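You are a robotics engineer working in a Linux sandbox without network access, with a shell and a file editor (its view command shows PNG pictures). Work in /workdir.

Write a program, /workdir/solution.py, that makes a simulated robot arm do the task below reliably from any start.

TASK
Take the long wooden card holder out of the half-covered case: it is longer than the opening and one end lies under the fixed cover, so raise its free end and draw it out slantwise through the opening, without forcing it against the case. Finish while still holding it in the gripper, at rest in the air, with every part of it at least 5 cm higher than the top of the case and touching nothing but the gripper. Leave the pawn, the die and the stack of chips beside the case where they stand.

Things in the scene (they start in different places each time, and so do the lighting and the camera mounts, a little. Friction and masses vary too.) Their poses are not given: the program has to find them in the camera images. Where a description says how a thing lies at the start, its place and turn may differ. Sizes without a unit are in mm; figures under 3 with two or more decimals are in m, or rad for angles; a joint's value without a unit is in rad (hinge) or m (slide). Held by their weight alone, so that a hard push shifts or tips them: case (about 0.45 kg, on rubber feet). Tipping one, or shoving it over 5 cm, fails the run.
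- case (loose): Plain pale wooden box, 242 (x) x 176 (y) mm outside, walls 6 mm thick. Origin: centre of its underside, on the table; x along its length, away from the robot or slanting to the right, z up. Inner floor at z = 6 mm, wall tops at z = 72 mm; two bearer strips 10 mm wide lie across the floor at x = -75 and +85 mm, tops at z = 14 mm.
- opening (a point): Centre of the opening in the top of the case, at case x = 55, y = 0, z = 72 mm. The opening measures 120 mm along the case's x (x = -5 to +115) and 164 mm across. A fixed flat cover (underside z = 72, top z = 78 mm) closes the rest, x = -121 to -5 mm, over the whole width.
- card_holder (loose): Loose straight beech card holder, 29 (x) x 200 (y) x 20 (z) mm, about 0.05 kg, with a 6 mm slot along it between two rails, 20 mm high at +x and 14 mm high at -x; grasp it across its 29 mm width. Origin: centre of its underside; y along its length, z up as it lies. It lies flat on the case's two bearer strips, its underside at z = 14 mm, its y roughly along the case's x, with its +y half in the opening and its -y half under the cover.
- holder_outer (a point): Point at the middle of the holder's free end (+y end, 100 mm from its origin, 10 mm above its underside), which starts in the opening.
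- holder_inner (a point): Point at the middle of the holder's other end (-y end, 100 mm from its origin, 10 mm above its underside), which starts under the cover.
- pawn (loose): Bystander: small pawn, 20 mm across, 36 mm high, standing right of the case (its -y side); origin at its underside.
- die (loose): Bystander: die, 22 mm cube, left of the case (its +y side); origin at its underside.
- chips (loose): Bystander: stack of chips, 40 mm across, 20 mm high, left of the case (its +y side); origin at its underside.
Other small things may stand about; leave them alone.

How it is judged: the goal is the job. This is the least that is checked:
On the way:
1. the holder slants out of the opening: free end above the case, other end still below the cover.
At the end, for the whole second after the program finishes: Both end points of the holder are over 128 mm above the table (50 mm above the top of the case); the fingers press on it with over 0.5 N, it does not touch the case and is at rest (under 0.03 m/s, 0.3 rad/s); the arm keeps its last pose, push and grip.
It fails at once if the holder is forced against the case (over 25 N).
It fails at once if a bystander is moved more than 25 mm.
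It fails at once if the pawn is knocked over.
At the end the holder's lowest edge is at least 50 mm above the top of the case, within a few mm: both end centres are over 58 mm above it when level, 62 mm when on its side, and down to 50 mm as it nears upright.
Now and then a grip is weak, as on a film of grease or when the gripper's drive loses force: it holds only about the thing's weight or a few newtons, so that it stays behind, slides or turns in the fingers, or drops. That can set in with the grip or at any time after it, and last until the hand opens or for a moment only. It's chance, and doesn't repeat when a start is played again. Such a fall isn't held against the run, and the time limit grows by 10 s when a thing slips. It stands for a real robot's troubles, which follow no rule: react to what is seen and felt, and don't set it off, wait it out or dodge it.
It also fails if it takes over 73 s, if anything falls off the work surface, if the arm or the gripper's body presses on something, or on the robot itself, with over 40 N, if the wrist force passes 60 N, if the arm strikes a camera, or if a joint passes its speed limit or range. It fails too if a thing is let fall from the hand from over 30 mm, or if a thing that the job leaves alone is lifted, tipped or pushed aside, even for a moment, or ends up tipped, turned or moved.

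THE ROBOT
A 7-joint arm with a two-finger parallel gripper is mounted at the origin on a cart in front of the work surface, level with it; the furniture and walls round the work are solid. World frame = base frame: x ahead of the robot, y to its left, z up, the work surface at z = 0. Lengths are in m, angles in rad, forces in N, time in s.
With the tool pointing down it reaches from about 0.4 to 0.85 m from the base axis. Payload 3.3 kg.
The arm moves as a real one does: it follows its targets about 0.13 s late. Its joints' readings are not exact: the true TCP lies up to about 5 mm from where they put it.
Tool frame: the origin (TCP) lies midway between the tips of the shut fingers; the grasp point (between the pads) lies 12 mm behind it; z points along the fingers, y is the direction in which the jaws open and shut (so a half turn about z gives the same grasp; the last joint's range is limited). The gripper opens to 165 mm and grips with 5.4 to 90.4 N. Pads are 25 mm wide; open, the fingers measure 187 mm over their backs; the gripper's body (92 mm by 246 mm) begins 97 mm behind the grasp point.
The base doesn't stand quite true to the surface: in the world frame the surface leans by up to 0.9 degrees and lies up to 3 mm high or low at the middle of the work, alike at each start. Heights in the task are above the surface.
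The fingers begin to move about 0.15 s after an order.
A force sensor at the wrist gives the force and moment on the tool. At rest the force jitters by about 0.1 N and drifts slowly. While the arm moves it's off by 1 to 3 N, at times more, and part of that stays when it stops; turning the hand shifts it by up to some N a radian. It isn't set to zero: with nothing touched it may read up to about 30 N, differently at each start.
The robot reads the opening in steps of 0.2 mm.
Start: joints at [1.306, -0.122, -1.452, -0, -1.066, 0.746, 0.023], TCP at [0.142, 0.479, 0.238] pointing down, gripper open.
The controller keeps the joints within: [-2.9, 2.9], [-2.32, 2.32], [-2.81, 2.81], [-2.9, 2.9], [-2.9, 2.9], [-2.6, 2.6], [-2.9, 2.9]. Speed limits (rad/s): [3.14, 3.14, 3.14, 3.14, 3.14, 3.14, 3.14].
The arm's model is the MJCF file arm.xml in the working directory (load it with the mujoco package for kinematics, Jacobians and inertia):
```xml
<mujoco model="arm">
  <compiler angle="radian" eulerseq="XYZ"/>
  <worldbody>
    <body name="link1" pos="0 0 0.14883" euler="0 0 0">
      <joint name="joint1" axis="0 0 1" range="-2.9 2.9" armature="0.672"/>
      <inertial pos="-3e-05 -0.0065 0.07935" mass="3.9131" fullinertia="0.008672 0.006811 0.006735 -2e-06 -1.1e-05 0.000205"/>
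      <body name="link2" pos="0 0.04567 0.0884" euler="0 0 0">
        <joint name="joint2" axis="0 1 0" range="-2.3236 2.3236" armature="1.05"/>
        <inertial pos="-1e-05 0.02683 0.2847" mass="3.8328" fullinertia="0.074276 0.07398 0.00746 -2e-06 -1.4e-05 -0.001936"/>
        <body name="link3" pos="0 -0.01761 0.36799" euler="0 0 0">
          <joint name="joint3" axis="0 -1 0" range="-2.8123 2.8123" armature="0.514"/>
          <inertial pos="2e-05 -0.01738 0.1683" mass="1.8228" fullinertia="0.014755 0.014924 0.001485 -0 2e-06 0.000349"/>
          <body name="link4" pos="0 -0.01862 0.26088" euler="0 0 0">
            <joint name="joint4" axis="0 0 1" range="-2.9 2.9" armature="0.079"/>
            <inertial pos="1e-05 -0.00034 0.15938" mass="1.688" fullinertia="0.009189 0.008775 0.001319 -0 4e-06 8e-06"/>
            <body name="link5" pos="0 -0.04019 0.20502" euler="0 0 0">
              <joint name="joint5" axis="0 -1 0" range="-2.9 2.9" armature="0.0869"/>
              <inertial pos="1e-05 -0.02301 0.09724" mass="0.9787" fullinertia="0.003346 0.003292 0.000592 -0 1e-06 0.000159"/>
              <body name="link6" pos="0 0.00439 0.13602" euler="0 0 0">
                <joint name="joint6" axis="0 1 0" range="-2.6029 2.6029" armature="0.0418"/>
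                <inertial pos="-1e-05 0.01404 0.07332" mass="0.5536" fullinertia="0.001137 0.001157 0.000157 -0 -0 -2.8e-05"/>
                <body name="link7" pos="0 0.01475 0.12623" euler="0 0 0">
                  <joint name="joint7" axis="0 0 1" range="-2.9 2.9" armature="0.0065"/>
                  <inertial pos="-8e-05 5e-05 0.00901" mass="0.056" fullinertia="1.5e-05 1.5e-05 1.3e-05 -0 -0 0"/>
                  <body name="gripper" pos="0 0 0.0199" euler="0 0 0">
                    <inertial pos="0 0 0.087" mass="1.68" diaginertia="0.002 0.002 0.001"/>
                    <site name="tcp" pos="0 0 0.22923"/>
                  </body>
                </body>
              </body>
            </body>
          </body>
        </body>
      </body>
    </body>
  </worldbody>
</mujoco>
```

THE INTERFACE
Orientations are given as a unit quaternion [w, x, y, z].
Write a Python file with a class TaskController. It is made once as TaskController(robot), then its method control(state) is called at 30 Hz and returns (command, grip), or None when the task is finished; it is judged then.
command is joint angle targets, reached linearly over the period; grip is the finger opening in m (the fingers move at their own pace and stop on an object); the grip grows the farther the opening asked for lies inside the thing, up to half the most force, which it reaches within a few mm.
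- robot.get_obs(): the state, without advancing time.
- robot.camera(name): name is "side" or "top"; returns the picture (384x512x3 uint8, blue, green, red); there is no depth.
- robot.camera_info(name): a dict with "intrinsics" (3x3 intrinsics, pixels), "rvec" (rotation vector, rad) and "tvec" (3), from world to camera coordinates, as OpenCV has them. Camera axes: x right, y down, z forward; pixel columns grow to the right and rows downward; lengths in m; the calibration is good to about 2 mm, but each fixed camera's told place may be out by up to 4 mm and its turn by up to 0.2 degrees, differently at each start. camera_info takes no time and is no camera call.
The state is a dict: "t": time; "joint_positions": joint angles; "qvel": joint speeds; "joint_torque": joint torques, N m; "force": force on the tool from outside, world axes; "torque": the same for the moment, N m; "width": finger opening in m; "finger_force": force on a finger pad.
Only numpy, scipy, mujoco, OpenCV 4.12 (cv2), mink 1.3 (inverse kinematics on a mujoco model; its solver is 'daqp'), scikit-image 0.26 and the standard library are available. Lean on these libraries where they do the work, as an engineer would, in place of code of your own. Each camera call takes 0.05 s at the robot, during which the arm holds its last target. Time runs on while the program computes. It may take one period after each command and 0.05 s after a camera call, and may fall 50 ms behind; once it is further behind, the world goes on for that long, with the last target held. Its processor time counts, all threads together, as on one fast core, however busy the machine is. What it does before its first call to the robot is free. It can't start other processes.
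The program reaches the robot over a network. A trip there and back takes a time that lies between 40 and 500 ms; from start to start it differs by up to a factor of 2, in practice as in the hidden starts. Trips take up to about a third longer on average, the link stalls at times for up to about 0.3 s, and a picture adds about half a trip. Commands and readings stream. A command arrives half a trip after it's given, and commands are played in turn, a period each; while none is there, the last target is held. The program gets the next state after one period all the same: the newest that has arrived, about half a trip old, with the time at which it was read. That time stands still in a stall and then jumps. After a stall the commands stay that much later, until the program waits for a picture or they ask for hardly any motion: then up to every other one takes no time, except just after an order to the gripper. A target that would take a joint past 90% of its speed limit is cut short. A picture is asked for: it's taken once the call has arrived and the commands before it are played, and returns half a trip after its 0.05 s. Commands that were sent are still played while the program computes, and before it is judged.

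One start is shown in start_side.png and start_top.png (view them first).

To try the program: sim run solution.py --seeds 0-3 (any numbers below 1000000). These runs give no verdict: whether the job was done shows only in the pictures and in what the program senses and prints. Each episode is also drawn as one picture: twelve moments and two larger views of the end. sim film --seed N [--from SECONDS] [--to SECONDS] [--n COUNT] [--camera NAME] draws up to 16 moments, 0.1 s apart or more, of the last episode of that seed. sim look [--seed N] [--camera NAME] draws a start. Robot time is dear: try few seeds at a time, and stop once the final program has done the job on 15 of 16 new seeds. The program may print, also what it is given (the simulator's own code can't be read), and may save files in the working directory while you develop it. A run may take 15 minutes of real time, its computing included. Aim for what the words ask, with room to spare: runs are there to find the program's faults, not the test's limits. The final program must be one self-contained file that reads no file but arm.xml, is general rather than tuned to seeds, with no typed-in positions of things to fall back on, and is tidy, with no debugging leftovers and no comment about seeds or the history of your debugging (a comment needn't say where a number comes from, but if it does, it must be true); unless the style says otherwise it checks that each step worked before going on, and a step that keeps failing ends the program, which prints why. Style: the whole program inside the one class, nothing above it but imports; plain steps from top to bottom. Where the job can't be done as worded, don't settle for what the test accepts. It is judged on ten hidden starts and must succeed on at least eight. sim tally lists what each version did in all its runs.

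View /workdir/start_side.png

View /workdir/start_top.png

```bash
cd /workdir; ls -la; cat arm.xml | head -5; sim --help; sim run --help; sim look --help; sim film --help; nproc
```

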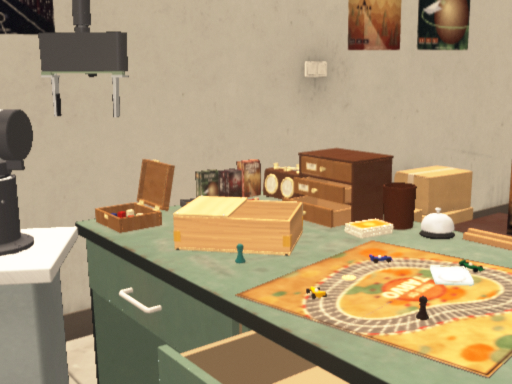

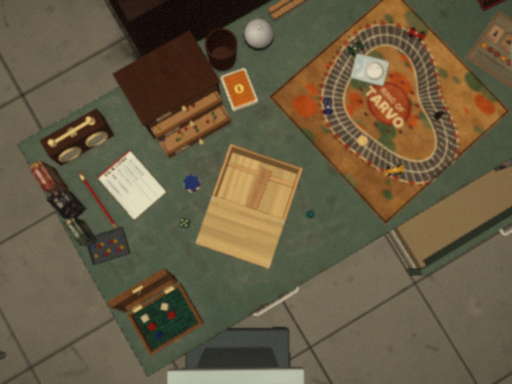

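```text
total 588
drwxr-xr-x  3 agent agent   4096 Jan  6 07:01 .
drwxr-xr-x 23 root  root    4096 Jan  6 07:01 ..
-rw-r--r--  1 agent agent   2413 Jan  1  1970 arm.xml
drwxr-xr-x  2 agent agent   4096 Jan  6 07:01 pics
-rw-r--r--  1 agent agent 262311 Jan  1  1970 start_side.png
-rw-r--r--  1 agent agent 316467 Jan  1  1970 start_top.png
<mujoco model="arm">
  <compiler angle="radian" eulerseq="XYZ"/>
  <worldbody>
    <body name="link1" pos="0 0 0.14883" euler="0 0 0">
      <joint name="joint1" axis="0 0 1" range="-2.9 2.9" armature="0.672"/>
usage: sim [-h] {run,look,film,tally} ...

positional arguments:
  {run,look,film,tally}

options:
  -h, --help            show this help message and exit
usage: sim run [-h] [--seeds SEEDS] [--film] program

positional arguments:
  program

options:
  -h, --help     show this help message and exit
  --seeds SEEDS
  --film
usage: sim look [-h] [--seed SEED] [--camera CAMERA]

options:
  -h, --help       show this help message and exit
  --seed SEED
  --camera CAMERA
usage: sim film [-h] [--seed SEED] [--from START] [--to STOP] [--n N]
                [--camera CAMERA]

options:
  -h, --help       show this help message and exit
  --seed SEED
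  --from START
  --to STOP
  --n N
  --camera CAMERA
4
```

```bash
cd /workdir; for s in 0 1 2 3 4 5; do sim look --seed $s; done; ls -la pics; sim tally
```

```text
picture: /workdir/pics/look_1.png
picture: /workdir/pics/look_2.png
picture: /workdir/pics/look_3.png
picture: /workdir/pics/look_4.png
picture: /workdir/pics/look_5.png
picture: /workdir/pics/look_6.png
total 1568
drwxr-xr-x 2 agent agent   4096 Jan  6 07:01 .
drwxr-xr-x 3 agent agent   4096 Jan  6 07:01 ..
-rw-r--r-- 1 agent agent 263871 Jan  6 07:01 look_1.png
-rw-r--r-- 1 agent agent 260740 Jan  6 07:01 look_2.png
-rw-r--r-- 1 agent agent 265234 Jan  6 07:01 look_3.png
-rw-r--r-- 1 agent agent 265293 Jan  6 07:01 look_4.png
-rw-r--r-- 1 agent agent 262431 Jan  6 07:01 look_5.png
-rw-r--r-- 1 agent agent 266571 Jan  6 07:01 look_6.png
no runs yet
```

```bash
cd /workdir; mkdir -p dev; cat > dev/cap.py <<'E'
import numpy as np, cv2, pickle, time, os
class TaskController:
    def __init__(s, robot):
        s.r=robot
        d={'obs':robot.get_obs()}
        for n in ('top','side'):
            d[n]=[robot.camera(n) for _ in range(2)]; d[n+'_info']=robot.camera_info(n)
        d['obs2']=robot.get_obs()
        k=len([f for f in os.listdir('/workdir/dev') if f.startswith('cap_')])
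        pickle.dump(d,open('/workdir/dev/cap_%d_%d.pkl'%(time.time()*1000,os.getpid()),'wb'))
        print(d['obs'],d['obs2']['t'],d['top_info'],d['side_info'])
    def control(s,state): return None
E
sim run dev/cap.py --seeds 0-7; ls dev pics
```

```text
seed 0: ran (3.39 s)
  peaks (forces smoothed over 0.04 s; joint_speed as a share of its limit): {'wrist_N': 0.02, 'joint_speed': 0.0}
  printed:
    {'t': 0.0, 'joint_positions': array([ 1.30626321, -0.12013084, -1.45203747,  0.00179519, -1.06711256,
            0.74438789,  0.0239897 ]), 'qvel': array([-0.00073313, -0.00021415, -0.00011679,  0.00014578,  0.00071314,
            0.00159636,  0.00030006]), 'joint_torque': array([ 1.86666132e+00, -2.22690886e+01,  3.08697172e+01, -1.11491793e+00,
            2.51439823e+00,  7.02850598e-02,  1.04625609e-02]), 'force': array([  7.64183813,  14.64615382, -24.52966213]), 'torque': array([ 0.63281821, -0.06710167,  0.15572809]), 'finger_force': 0.0, 'width': 0.165152} 1.9083 {'intrinsics': array([[576.54470174,   0.        , 245.97924048],
           [  0.        , 576.54470174, 201.21175293],
           [  0.        ,   0.        ,   1.        ]]), 'rvec': array([ 2.17605427, -2.16607339,  0.12669546]), 'tvec': array([-0.01447152,  0.55811166,  1.32882312])} {'intrinsics': array([[616.61033973,   0.        , 251.5982153 ],
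           [  0.        , 616.61033973, 195.87530737],
           [  0.        ,   0.        ,   1.        ]]), 'rvec': array([ 1.78184939, -0.12261024,  0.0752618 ]), 'tvec': array([-0.53667044,  0.09157199,  1.29844921])}
seed 1: ran (3.24 s)
  peaks (forces smoothed over 0.04 s; joint_speed as a share of its limit): {'wrist_N': 0.02, 'joint_speed': 0.0}
  printed:
    {'t': 0.0, 'joint_positions': array([ 1.30627064, -0.12012403, -1.45204783,  0.0017878 , -1.06711046,
            0.74440754,  0.02397502]), 'qvel': array([-0.00059081,  0.0001473 ,  0.00174008,  0.00098776,  0.00083531,
            0.0008576 ,  0.0005789 ]), 'joint_torque': array([ 1.86817205e+00, -2.22578473e+01,  3.08751212e+01, -1.10153647e+00,
            2.52441180e+00,  7.46024877e-02,  1.02865531e-02]), 'force': array([  2.16960072, -13.99216558,  -6.32610266]), 'torque': array([ 0.02171016, -0.0744716 ,  0.16040377]), 'finger_force': 0.0, 'width': 0.165152} 1.8083 {'intrinsics': array([[576.54470174,   0.        , 245.97924048],
           [  0.        , 576.54470174, 201.21175293],
           [  0.        ,   0.        ,   1.        ]]), 'rvec': array([ 2.16597053, -2.20705954,  0.10646744]), 'tvec': array([-0.02216253,  0.52756796,  1.33900018])} {'intrinsics': array([[616.61033973,   0.        , 251.5982153 ],
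           [  0.        , 616.61033973, 195.87530737],
           [  0.        ,   0.        ,   1.        ]]), 'rvec': array([ 1.816141  , -0.10355787,  0.07279835]), 'tvec': array([-0.53861474,  0.06523091,  1.30560103])}
seed 2: ran (3.03 s)
  peaks (forces smoothed over 0.04 s; joint_speed as a share of its limit): {'wrist_N': 0.02, 'joint_speed': 0.0}
  printed:
    {'t': 0.0, 'joint_positions': array([ 1.30628064, -0.12012377, -1.45204305,  0.0017945 , -1.06711854,
            0.7444135 ,  0.02397997]), 'qvel': array([ 0.00084684,  0.00053562,  0.00127251, -0.00056376,  0.00071517,
            0.00036099,  0.00027805]), 'joint_torque': array([ 1.86645853e+00, -2.22681655e+01,  3.08583203e+01, -1.11504054e+00,
            2.51747790e+00,  7.10479875e-02, -1.69662926e-03]), 'force': array([ -0.57173114,  -5.30758259, -21.05855969]), 'torque': array([-0.08010756, -0.29886833,  0.07656197]), 'finger_force': 0.0, 'width': 0.165152} 1.5917 {'intrinsics': array([[576.54470174,   0.        , 245.97924048],
           [  0.        , 576.54470174, 201.21175293],
           [  0.        ,   0.        ,   1.        ]]), 'rvec': array([ 2.13904442, -2.20172744,  0.11610626]), 'tvec': array([-0.00895707,  0.5422545 ,  1.35616097])} {'intrinsics': array([[616.61033973,   0.        , 251.5982153 ],
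           [  0.        , 616.61033973, 195.87530737],
           [  0.        ,   0.        ,   1.        ]]), 'rvec': array([ 1.78375045, -0.11203779,  0.07138624]), 'tvec': array([-0.54789166,  0.10501763,  1.30536721])}
seed 3: ran (3.8 s)
  peaks (forces smoothed over 0.04 s; joint_speed as a share of its limit): {'wrist_N': 0.02, 'joint_speed': 0.0}
  printed:
    {'t': 0.0, 'joint_positions': array([ 1.30627344, -0.12012511, -1.45205048,  0.00179365, -1.06710046,
            0.74440363,  0.02398231]), 'qvel': array([ 0.00033881,  0.0007277 ,  0.00049718, -0.00033715,  0.00024364,
           -0.00047335,  0.00015112]), 'joint_torque': array([ 1.87787133e+00, -2.22633651e+01,  3.08641892e+01, -1.12530664e+00,
            2.51718564e+00,  7.75726916e-02,  1.26326502e-02]), 'force': array([6.92205297e+00, 5.42977172e-03, 7.11401635e-01]), 'torque': array([-0.00681618, -0.08732024,  0.04734008]), 'finger_force': 0.0, 'width': 0.165152} 2.325 {'intrinsics': array([[576.54470174,   0.        , 245.97924048],
           [  0.        , 576.54470174, 201.21175293],
           [  0.        ,   0.        ,   1.        ]]), 'rvec': array([ 2.16369249, -2.19071571,  0.10188215]), 'tvec': array([-0.01665873,  0.53949022,  1.35710582])} {'intrinsics': array([[616.61033973,   0.        , 251.5982153 ],
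           [  0.        , 616.61033973, 195.87530737],
           [  0.        ,   0.        ,   1.        ]]), 'rvec': array([ 1.80498422, -0.08567636,  0.11532912]), 'tvec': array([-0.54950385,  0.05189617,  1.3034555 ])}
seed 4: ran (3.27 s)
  peaks (forces smoothed over 0.04 s; joint_speed as a share of its limit): {'wrist_N': 0.02, 'joint_speed': 0.0}
  printed:
    {'t': 0.0, 'joint_positions': array([ 1.30627239, -0.12012372, -1.45204515,  0.00179961, -1.06710891,
            0.74440312,  0.02396619]), 'qvel': array([-4.12627027e-05, -2.43271909e-04,  2.42431828e-04,  3.75321818e-04,
            6.16916468e-04, -7.61276093e-05,  1.48601422e-04]), 'joint_torque': array([ 1.87049264e+00, -2.22772631e+01,  3.08600813e+01, -1.11297903e+00,
            2.51207186e+00,  8.58468655e-02, -4.41982087e-03]), 'force': array([-17.26515315,  -1.474281  ,  -5.20505689]), 'torque': array([-0.09387304,  0.50125155,  0.19677976]), 'finger_force': 0.0, 'width': 0.165152} 1.8167 {'intrinsics': array([[576.54470174,   0.        , 245.97924048],
           [  0.        , 576.54470174, 201.21175293],
           [  0.        ,   0.        ,   1.        ]]), 'rvec': array([ 2.13807047, -2.2039896 ,  0.13517684]), 'tvec': array([-0.01513084,  0.56623166,  1.32098866])} {'intrinsics': array([[616.61033973,   0.        , 251.5982153 ],
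           [  0.        , 616.61033973, 195.87530737],
           [  0.        ,   0.        ,   1.        ]]), 'rvec': array([ 1.79793741, -0.08978017,  0.1122581 ]), 'tvec': array([-0.55624516,  0.07569758,  1.29289279])}
seed 5: ran (3.33 s)
  peaks (forces smoothed over 0.04 s; joint_speed as a share of its limit): {'wrist_N': 0.02, 'joint_speed': 0.0}
  printed:
    {'t': 0.0, 'joint_positions': array([ 1.306274  , -0.12013159, -1.45204708,  0.00178232, -1.0671075 ,
            0.74439379,  0.02396394]), 'qvel': array([-0.00023724, -0.00067381,  0.00098521,  0.00013061,  0.00067264,
           -0.00110868, -0.00041569]), 'joint_torque': array([ 1.87518134e+00, -2.22799934e+01,  3.08703841e+01, -1.13048093e+00,
            2.51004335e+00,  6.82562411e-02,  1.50499454e-02]), 'force': array([  3.33427119, -17.22052986,  -3.373377  ]), 'torque': array([-1.10522175, -0.07537008, -0.69719083]), 'finger_force': 0.0, 'width': 0.165152} 1.875 {'intrinsics': array([[576.54470174,   0.        , 245.97924048],
           [  0.        , 576.54470174, 201.21175293],
           [  0.        ,   0.        ,   1.        ]]), 'rvec': array([ 2.1467264 , -2.18648973,  0.1375201 ]), 'tvec': array([-0.01713874,  0.54999252,  1.35144436])} {'intrinsics': array([[616.61033973,   0.        , 251.5982153 ],
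           [  0.        , 616.61033973, 195.87530737],
           [  0.        ,   0.        ,   1.        ]]), 'rvec': array([ 1.7888861 , -0.09855007,  0.05542572]), 'tvec': array([-0.53310568,  0.08734046,  1.31533569])}
seed 6: ran (3.43 s)
  peaks (forces smoothed over 0.04 s; joint_speed as a share of its limit): {'wrist_N': 0.02, 'joint_speed': 0.0}
  printed:
    {'t': 0.0, 'joint_positions': array([ 1.30626255, -0.12013281, -1.45204735,  0.00179047, -1.06712101,
            0.74441222,  0.02397679]), 'qvel': array([ 0.0003043 , -0.00031946,  0.00037867,  0.00044731,  0.00044173,
           -0.00013559,  0.00024077]), 'joint_torque': array([ 1.88002577e+00, -2.22584298e+01,  3.08701969e+01, -1.11290135e+00,
            2.50507613e+00,  7.68101029e-02,  2.43813094e-03]), 'force': array([-7.62815248, 19.50353025,  2.16766973]), 'torque': array([ 0.64322432,  0.27191751, -0.18239521]), 'finger_force': 0.0, 'width': 0.165152} 1.975 {'intrinsics': array([[576.54470174,   0.        , 245.97924048],
           [  0.        , 576.54470174, 201.21175293],
           [  0.        ,   0.        ,   1.        ]]), 'rvec': array([ 2.19799467, -2.14539852,  0.11245236]), 'tvec': array([-0.04555186,  0.53534727,  1.35530689])} {'intrinsics': array([[616.61033973,   0.        , 251.5982153 ],
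           [  0.        , 616.61033973, 195.87530737],
           [  0.        ,   0.        ,   1.        ]]), 'rvec': array([ 1.80190361, -0.09844309,  0.09255596]), 'tvec': array([-0.54120407,  0.07498514,  1.31292899])}
seed 7: ran (4.28 s)
  peaks (forces smoothed over 0.04 s; joint_speed as a share of its limit): {'wrist_N': 0.02, 'joint_speed': 0.0}
  printed:
    {'t': 0.0, 'joint_positions': array([ 1.30626527, -0.12012346, -1.45204894,  0.00177947, -1.06710885,
            0.74439619,  0.0239764 ]), 'qvel': array([ 0.00028419,  0.00027436,  0.00148795, -0.000412  ,  0.00060229,
            0.0004996 , -0.00021586]), 'joint_torque': array([ 1.88972725e+00, -2.22759603e+01,  3.08515010e+01, -1.10249876e+00,
            2.51124534e+00,  5.81995694e-02,  1.12887690e-02]), 'force': array([  4.10154499, -13.69515076,   1.51155196]), 'torque': array([-0.33565583, -0.09952971, -0.01544204]), 'finger_force': 0.0, 'width': 0.165152} 2.775 {'intrinsics': array([[576.54470174,   0.        , 245.97924048],
           [  0.        , 576.54470174, 201.21175293],
           [  0.        ,   0.        ,   1.        ]]), 'rvec': array([ 2.17940233, -2.21018894,  0.13424776]), 'tvec': array([-0.04205647,  0.53298713,  1.3315607 ])} {'intrinsics': array([[616.61033973,   0.        , 251.5982153 ],
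           [  0.        , 616.61033973, 195.87530737],
           [  0.        ,   0.        ,   1.        ]]), 'rvec': array([ 1.77427191, -0.0801558 ,  0.10325649]), 'tvec': array([-0.53886365,  0.07037279,  1.31799046])}
8 run
dev:
cap.py
cap_1799218923270_984.pkl
cap_1799218923489_982.pkl
cap_1799218923631_983.pkl
cap_1799218923808_985.pkl
cap_1799218926787_1014.pkl
cap_1799218927039_1017.pkl
cap_1799218927800_1020.pkl
cap_1799218928268_1023.pkl

pics:
look_1.png
look_2.png
look_3.png
look_4.png
look_5.png
look_6.png
```

```bash
cd /workdir; cat > dev/v.py <<'E'
import pickle,glob,cv2,numpy as np
T=[];S=[]
for f in sorted(glob.glob('dev/cap_*.pkl')):
    d=pickle.load(open(f,'rb'))
    T.append(cv2.resize(d['top'][0][110:310,160:360],None,fx=2.4,fy=2.4,interpolation=cv2.INTER_CUBIC))
    S.append(cv2.resize(d['side'][0][160:290,140:340],None,fx=2.4,fy=2.4,interpolation=cv2.INTER_CUBIC))
    print(np.std(d['top'][0].astype(float)-d['top'][1])/1.41)
cv2.imwrite('dev/t.png',np.vstack([np.hstack(T[:4]),np.hstack(T[4:])]))
cv2.imwrite('dev/s.png',np.vstack([np.hstack(S[:4]),np.hstack(S[4:])]))
for n in('top','side'):
    i=d[n+'_info'];R=cv2.Rodrigues(i['rvec'])[0];print(-R.T@i['tvec'],R)
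E
python dev/v.py
```

View /workdir/dev/t.png

View /workdir/dev/s.png

```text
2.0808077196588117
2.092393534597771
2.0833129552186724
2.0885053272581193
2.1185561731974714
2.11367811031682
2.1043169400834465
2.0998492228184875
[4.16762148e-01 7.76929042e-04 1.37302828e+00] [[-0.01556144 -0.99923353  0.03591931]
 [-0.99623496  0.01243056 -0.0857985 ]
 [ 0.08528624 -0.03711922 -0.99566481]]
[ 0.38501127 -1.3272997   0.3499529 ] [[ 0.99348522 -0.11100898  0.02577051]
 [ 0.00256072 -0.20433186 -0.97889833]
 [ 0.11393224  0.97258701 -0.20271642]]
```

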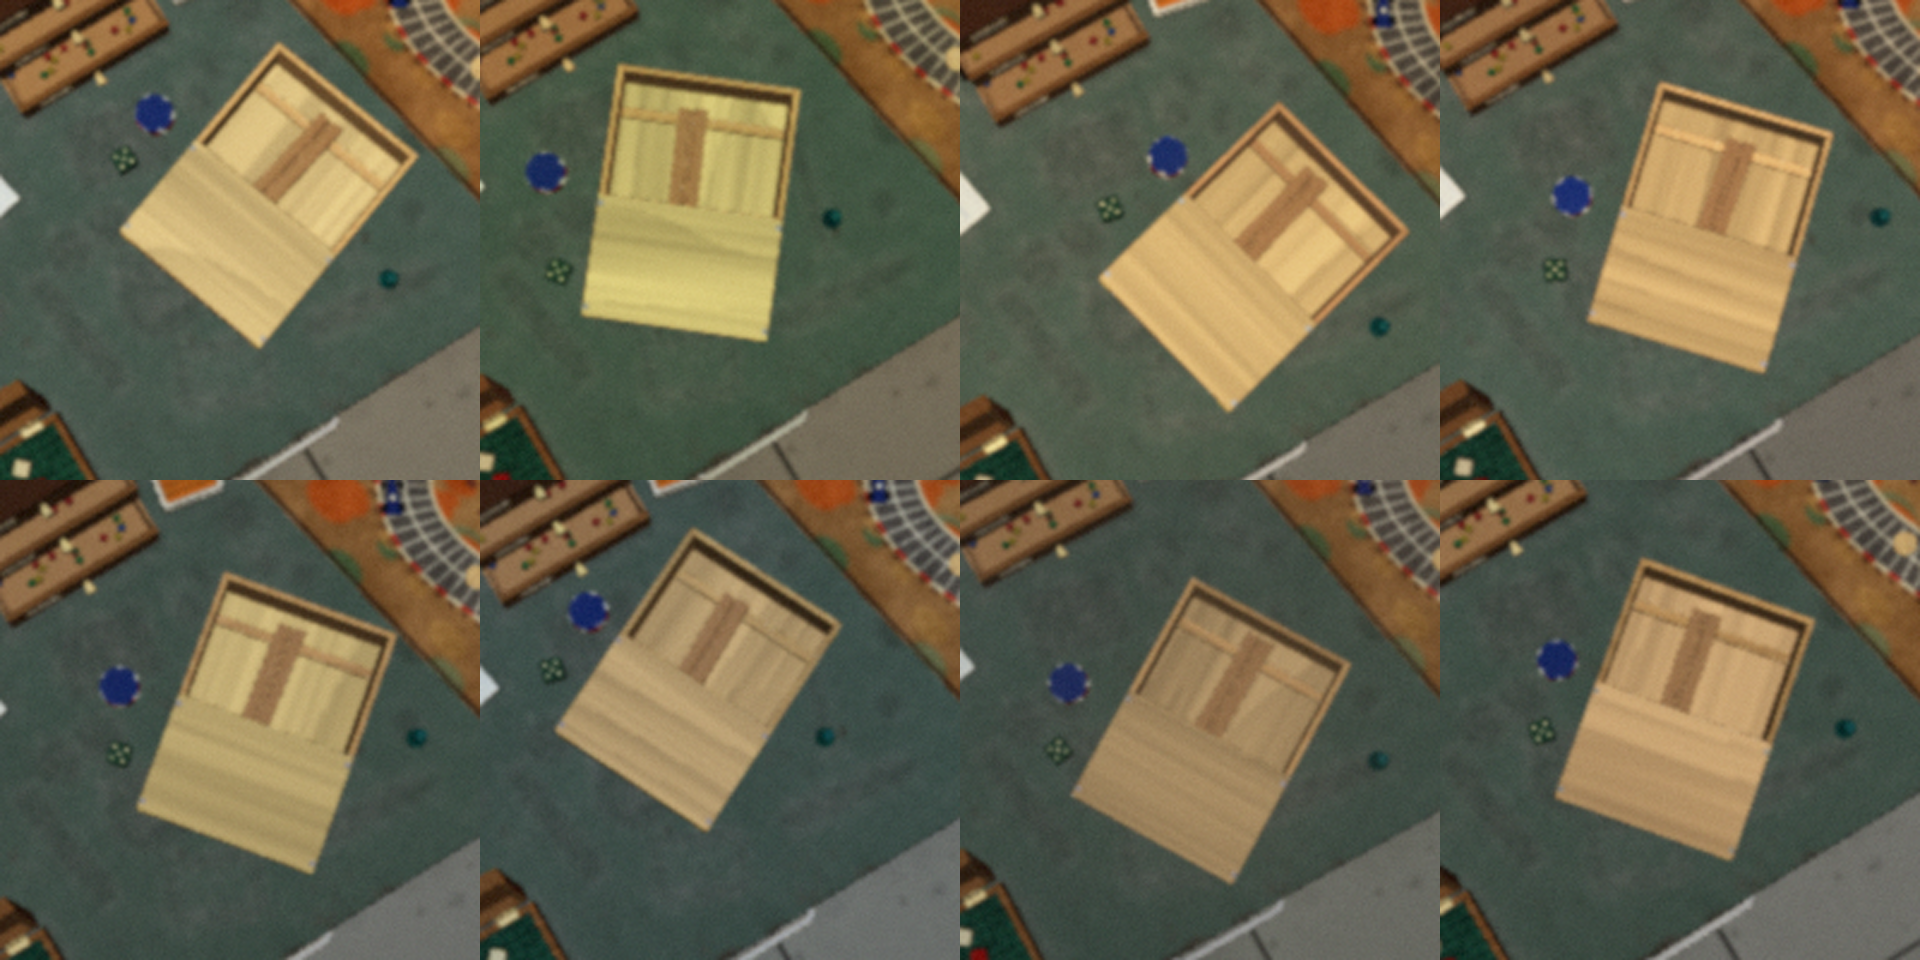

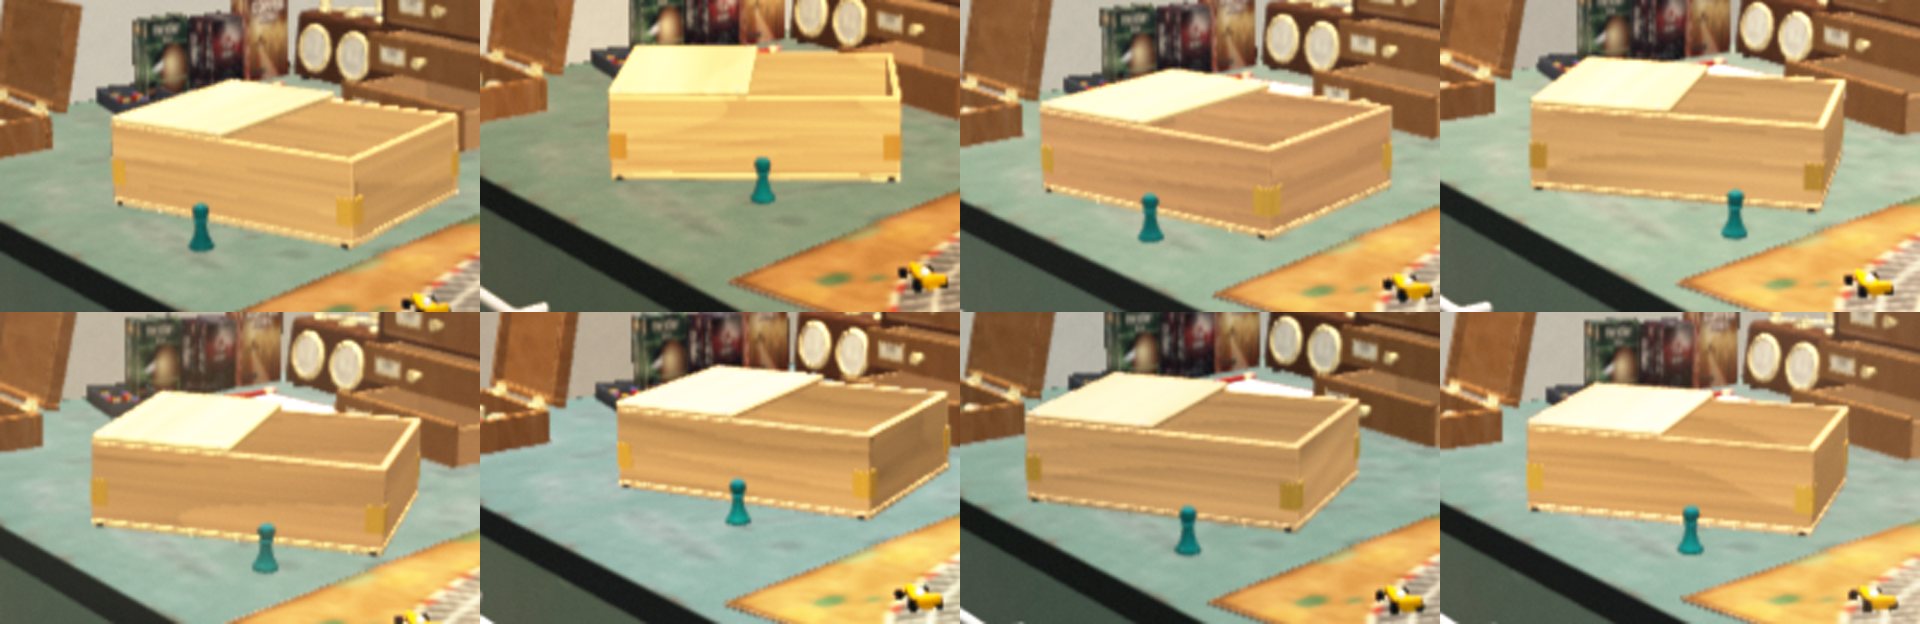

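```bash
cd /workdir; cat > dev/v2.py <<'E'
import pickle,glob,cv2,numpy as np
T=[];U=[]
for f in sorted(glob.glob('dev/cap_*.pkl')):
    d=pickle.load(open(f,'rb'))
    im=cv2.GaussianBlur(d['top'][0].astype(np.float32),(0,0),0.7)[110:310,160:360]+1
    L=np.log(im); a=L[...,2]-L[...,1]
    m=(im[...,2]>140)&(im[...,1]>115)
    a-=np.median(a[m])
    T.append(cv2.resize(np.clip(128+a*600,0,255).astype(np.uint8),None,fx=2.4,fy=2.4,interpolation=cv2.INTER_CUBIC))
cv2.imwrite('dev/t.png',np.vstack([np.hstack(T[:4]),np.hstack(T[4:])]))
E
python dev/v2.py
cat > dev/geo.py <<'E'
import numpy as np
from scipy.optimize import minimize
def seg(a,b): n=int(np.hypot(*np.subtract(a,b)))+2; return np.linspace(a,b,n)
obs={'cover':np.vstack([seg((-115,72),(-5,72)),seg((-5,72),(-5,78)),seg((-121,78),(-5,78))]),
'far':np.vstack([seg((115,6),(115,72)),seg((115,72),(121,72))]),'back':seg((-115,6),(-115,72)),
'floor':np.vstack([seg((-115,6),(115,6)),seg((-80,14),(-70,14)),seg((80,14),(90,14))])}
def cl(p):
    t=np.radians(p[2]);c,s=np.cos(t),np.sin(t);o={}
    for k,P in obs.items():
        d=P-p[:2];u=np.abs(d@[c,s]-100)-100;v=np.abs(d@[-s,c]-10)-10
        o[k]=round(float((np.hypot(np.maximum(u,0),np.maximum(v,0))+np.minimum(np.maximum(u,v),0)).min()),1)
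    return o
W=np.array([(-100,14,0),(-98,22,3),(-89,18,15),(-81,19,18),(-55,24,22.5),(-25,30,31),(12,50,42),(20,100,35),(-50,150,0)],float)
for a,b in zip(W,W[1:]):
    for s in (0,.25,.5,.75): p=a+(b-a)*s; print(p.round(1),cl(p))
E
python dev/geo.py; for g in egl osmesa; do MUJOCO_GL=$g python -c "
import mujoco;m=mujoco.MjModel.from_xml_path('arm.xml');r=mujoco.Renderer(m);print('ok')" 2>&1 | tail -1; done
```

View /workdir/dev/t.png

```text
[-100.   14.    0.] {'cover': 38.0, 'far': 15.0, 'back': 15.0, 'floor': 0.0}
[-99.5  16.    0.8] {'cover': 34.8, 'far': 14.5, 'back': 15.2, 'floor': 2.3}
[-99.   18.    1.5] {'cover': 31.5, 'far': 14.1, 'back': 15.5, 'floor': 4.5}
[-98.5  20.    2.2] {'cover': 28.3, 'far': 13.7, 'back': 15.7, 'floor': 6.7}
[-98.  22.   3.] {'cover': 25.1, 'far': 13.3, 'back': 16.0, 'floor': 8.9}
[-95.8  21.    6. ] {'cover': 21.2, 'far': 11.9, 'back': 17.2, 'floor': 8.6}
[-93.5  20.    9. ] {'cover': 17.5, 'far': 11.0, 'back': 18.4, 'floor': 8.0}
[-91.2  19.   12. ] {'cover': 13.9, 'far': 10.6, 'back': 19.6, 'floor': 7.2}
[-89.  18.  15.] {'cover': 10.4, 'far': 10.8, 'back': 20.8, 'floor': 6.2}
[-87.   18.2  15.8] {'cover': 9.5, 'far': 9.5, 'back': 22.6, 'floor': 6.0}
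[-85.   18.5  16.5] {'cover': 8.6, 'far': 8.9, 'back': 24.3, 'floor': 5.7}
[-83.   18.8  17.2] {'cover': 7.7, 'far': 9.3, 'back': 26.1, 'floor': 5.4}
[-81.  19.  18.] {'cover': 6.9, 'far': 10.5, 'back': 27.8, 'floor': 5.1}
[-74.5  20.2  19.1] {'cover': 6.1, 'far': 13.2, 'back': 33.9, 'floor': 6.3}
[-68.   21.5  20.2] {'cover': 5.6, 'far': 16.0, 'back': 40.1, 'floor': 7.8}
[-61.5  22.8  21.4] {'cover': 5.3, 'far': 18.5, 'back': 46.2, 'floor': 12.2}
[-55.   24.   22.5] {'cover': 5.2, 'far': 20.7, 'back': 52.3, 'floor': 18.0}
[-47.5  25.5  24.6] {'cover': 4.6, 'far': 25.4, 'back': 59.2, 'floor': 19.5}
[-40.   27.   26.8] {'cover': 4.4, 'far': 29.6, 'back': 66.0, 'floor': 21.0}
[-32.5  28.5  28.9] {'cover': 4.8, 'far': 33.1, 'back': 72.8, 'floor': 22.5}
[-25.  30.  31.] {'cover': 5.7, 'far': 36.1, 'back': 79.7, 'floor': 24.0}
[-15.8  35.   33.8] {'cover': 4.8, 'far': 41.9, 'back': 88.1, 'floor': 29.0}
[-6.5 40.  36.5] {'cover': 4.8, 'far': 46.5, 'back': 96.6, 'floor': 34.0}
[ 2.8 45.  39.2] {'cover': 5.8, 'far': 50.1, 'back': 105.1, 'floor': 39.0}
[12. 50. 42.] {'cover': 7.7, 'far': 52.6, 'back': 113.6, 'floor': 44.0}
[14.  62.5 40.2] {'cover': 6.1, 'far': 58.0, 'back': 116.2, 'floor': 56.5}
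[16.  75.  38.5] {'cover': 14.6, 'far': 64.0, 'back': 120.0, 'floor': 69.0}
[18.  87.5 36.8] {'cover': 24.1, 'far': 70.5, 'back': 125.1, 'floor': 81.5}
[ 20. 100.  35.] {'cover': 33.3, 'far': 77.4, 'back': 131.3, 'floor': 94.0}
[  2.5 112.5  26.2] {'cover': 35.3, 'far': 86.1, 'back': 123.3, 'floor': 106.5}
[-15.  125.   17.5] {'cover': 47.0, 'far': 89.6, 'back': 113.2, 'floor': 119.0}
[-32.5 137.5   8.8] {'cover': 59.5, 'far': 87.2, 'back': 105.3, 'floor': 129.1}
AttributeError: 'NoneType' object has no attribute 'eglQueryString'
AttributeError: 'NoneType' object has no attribute 'glGetError'
```

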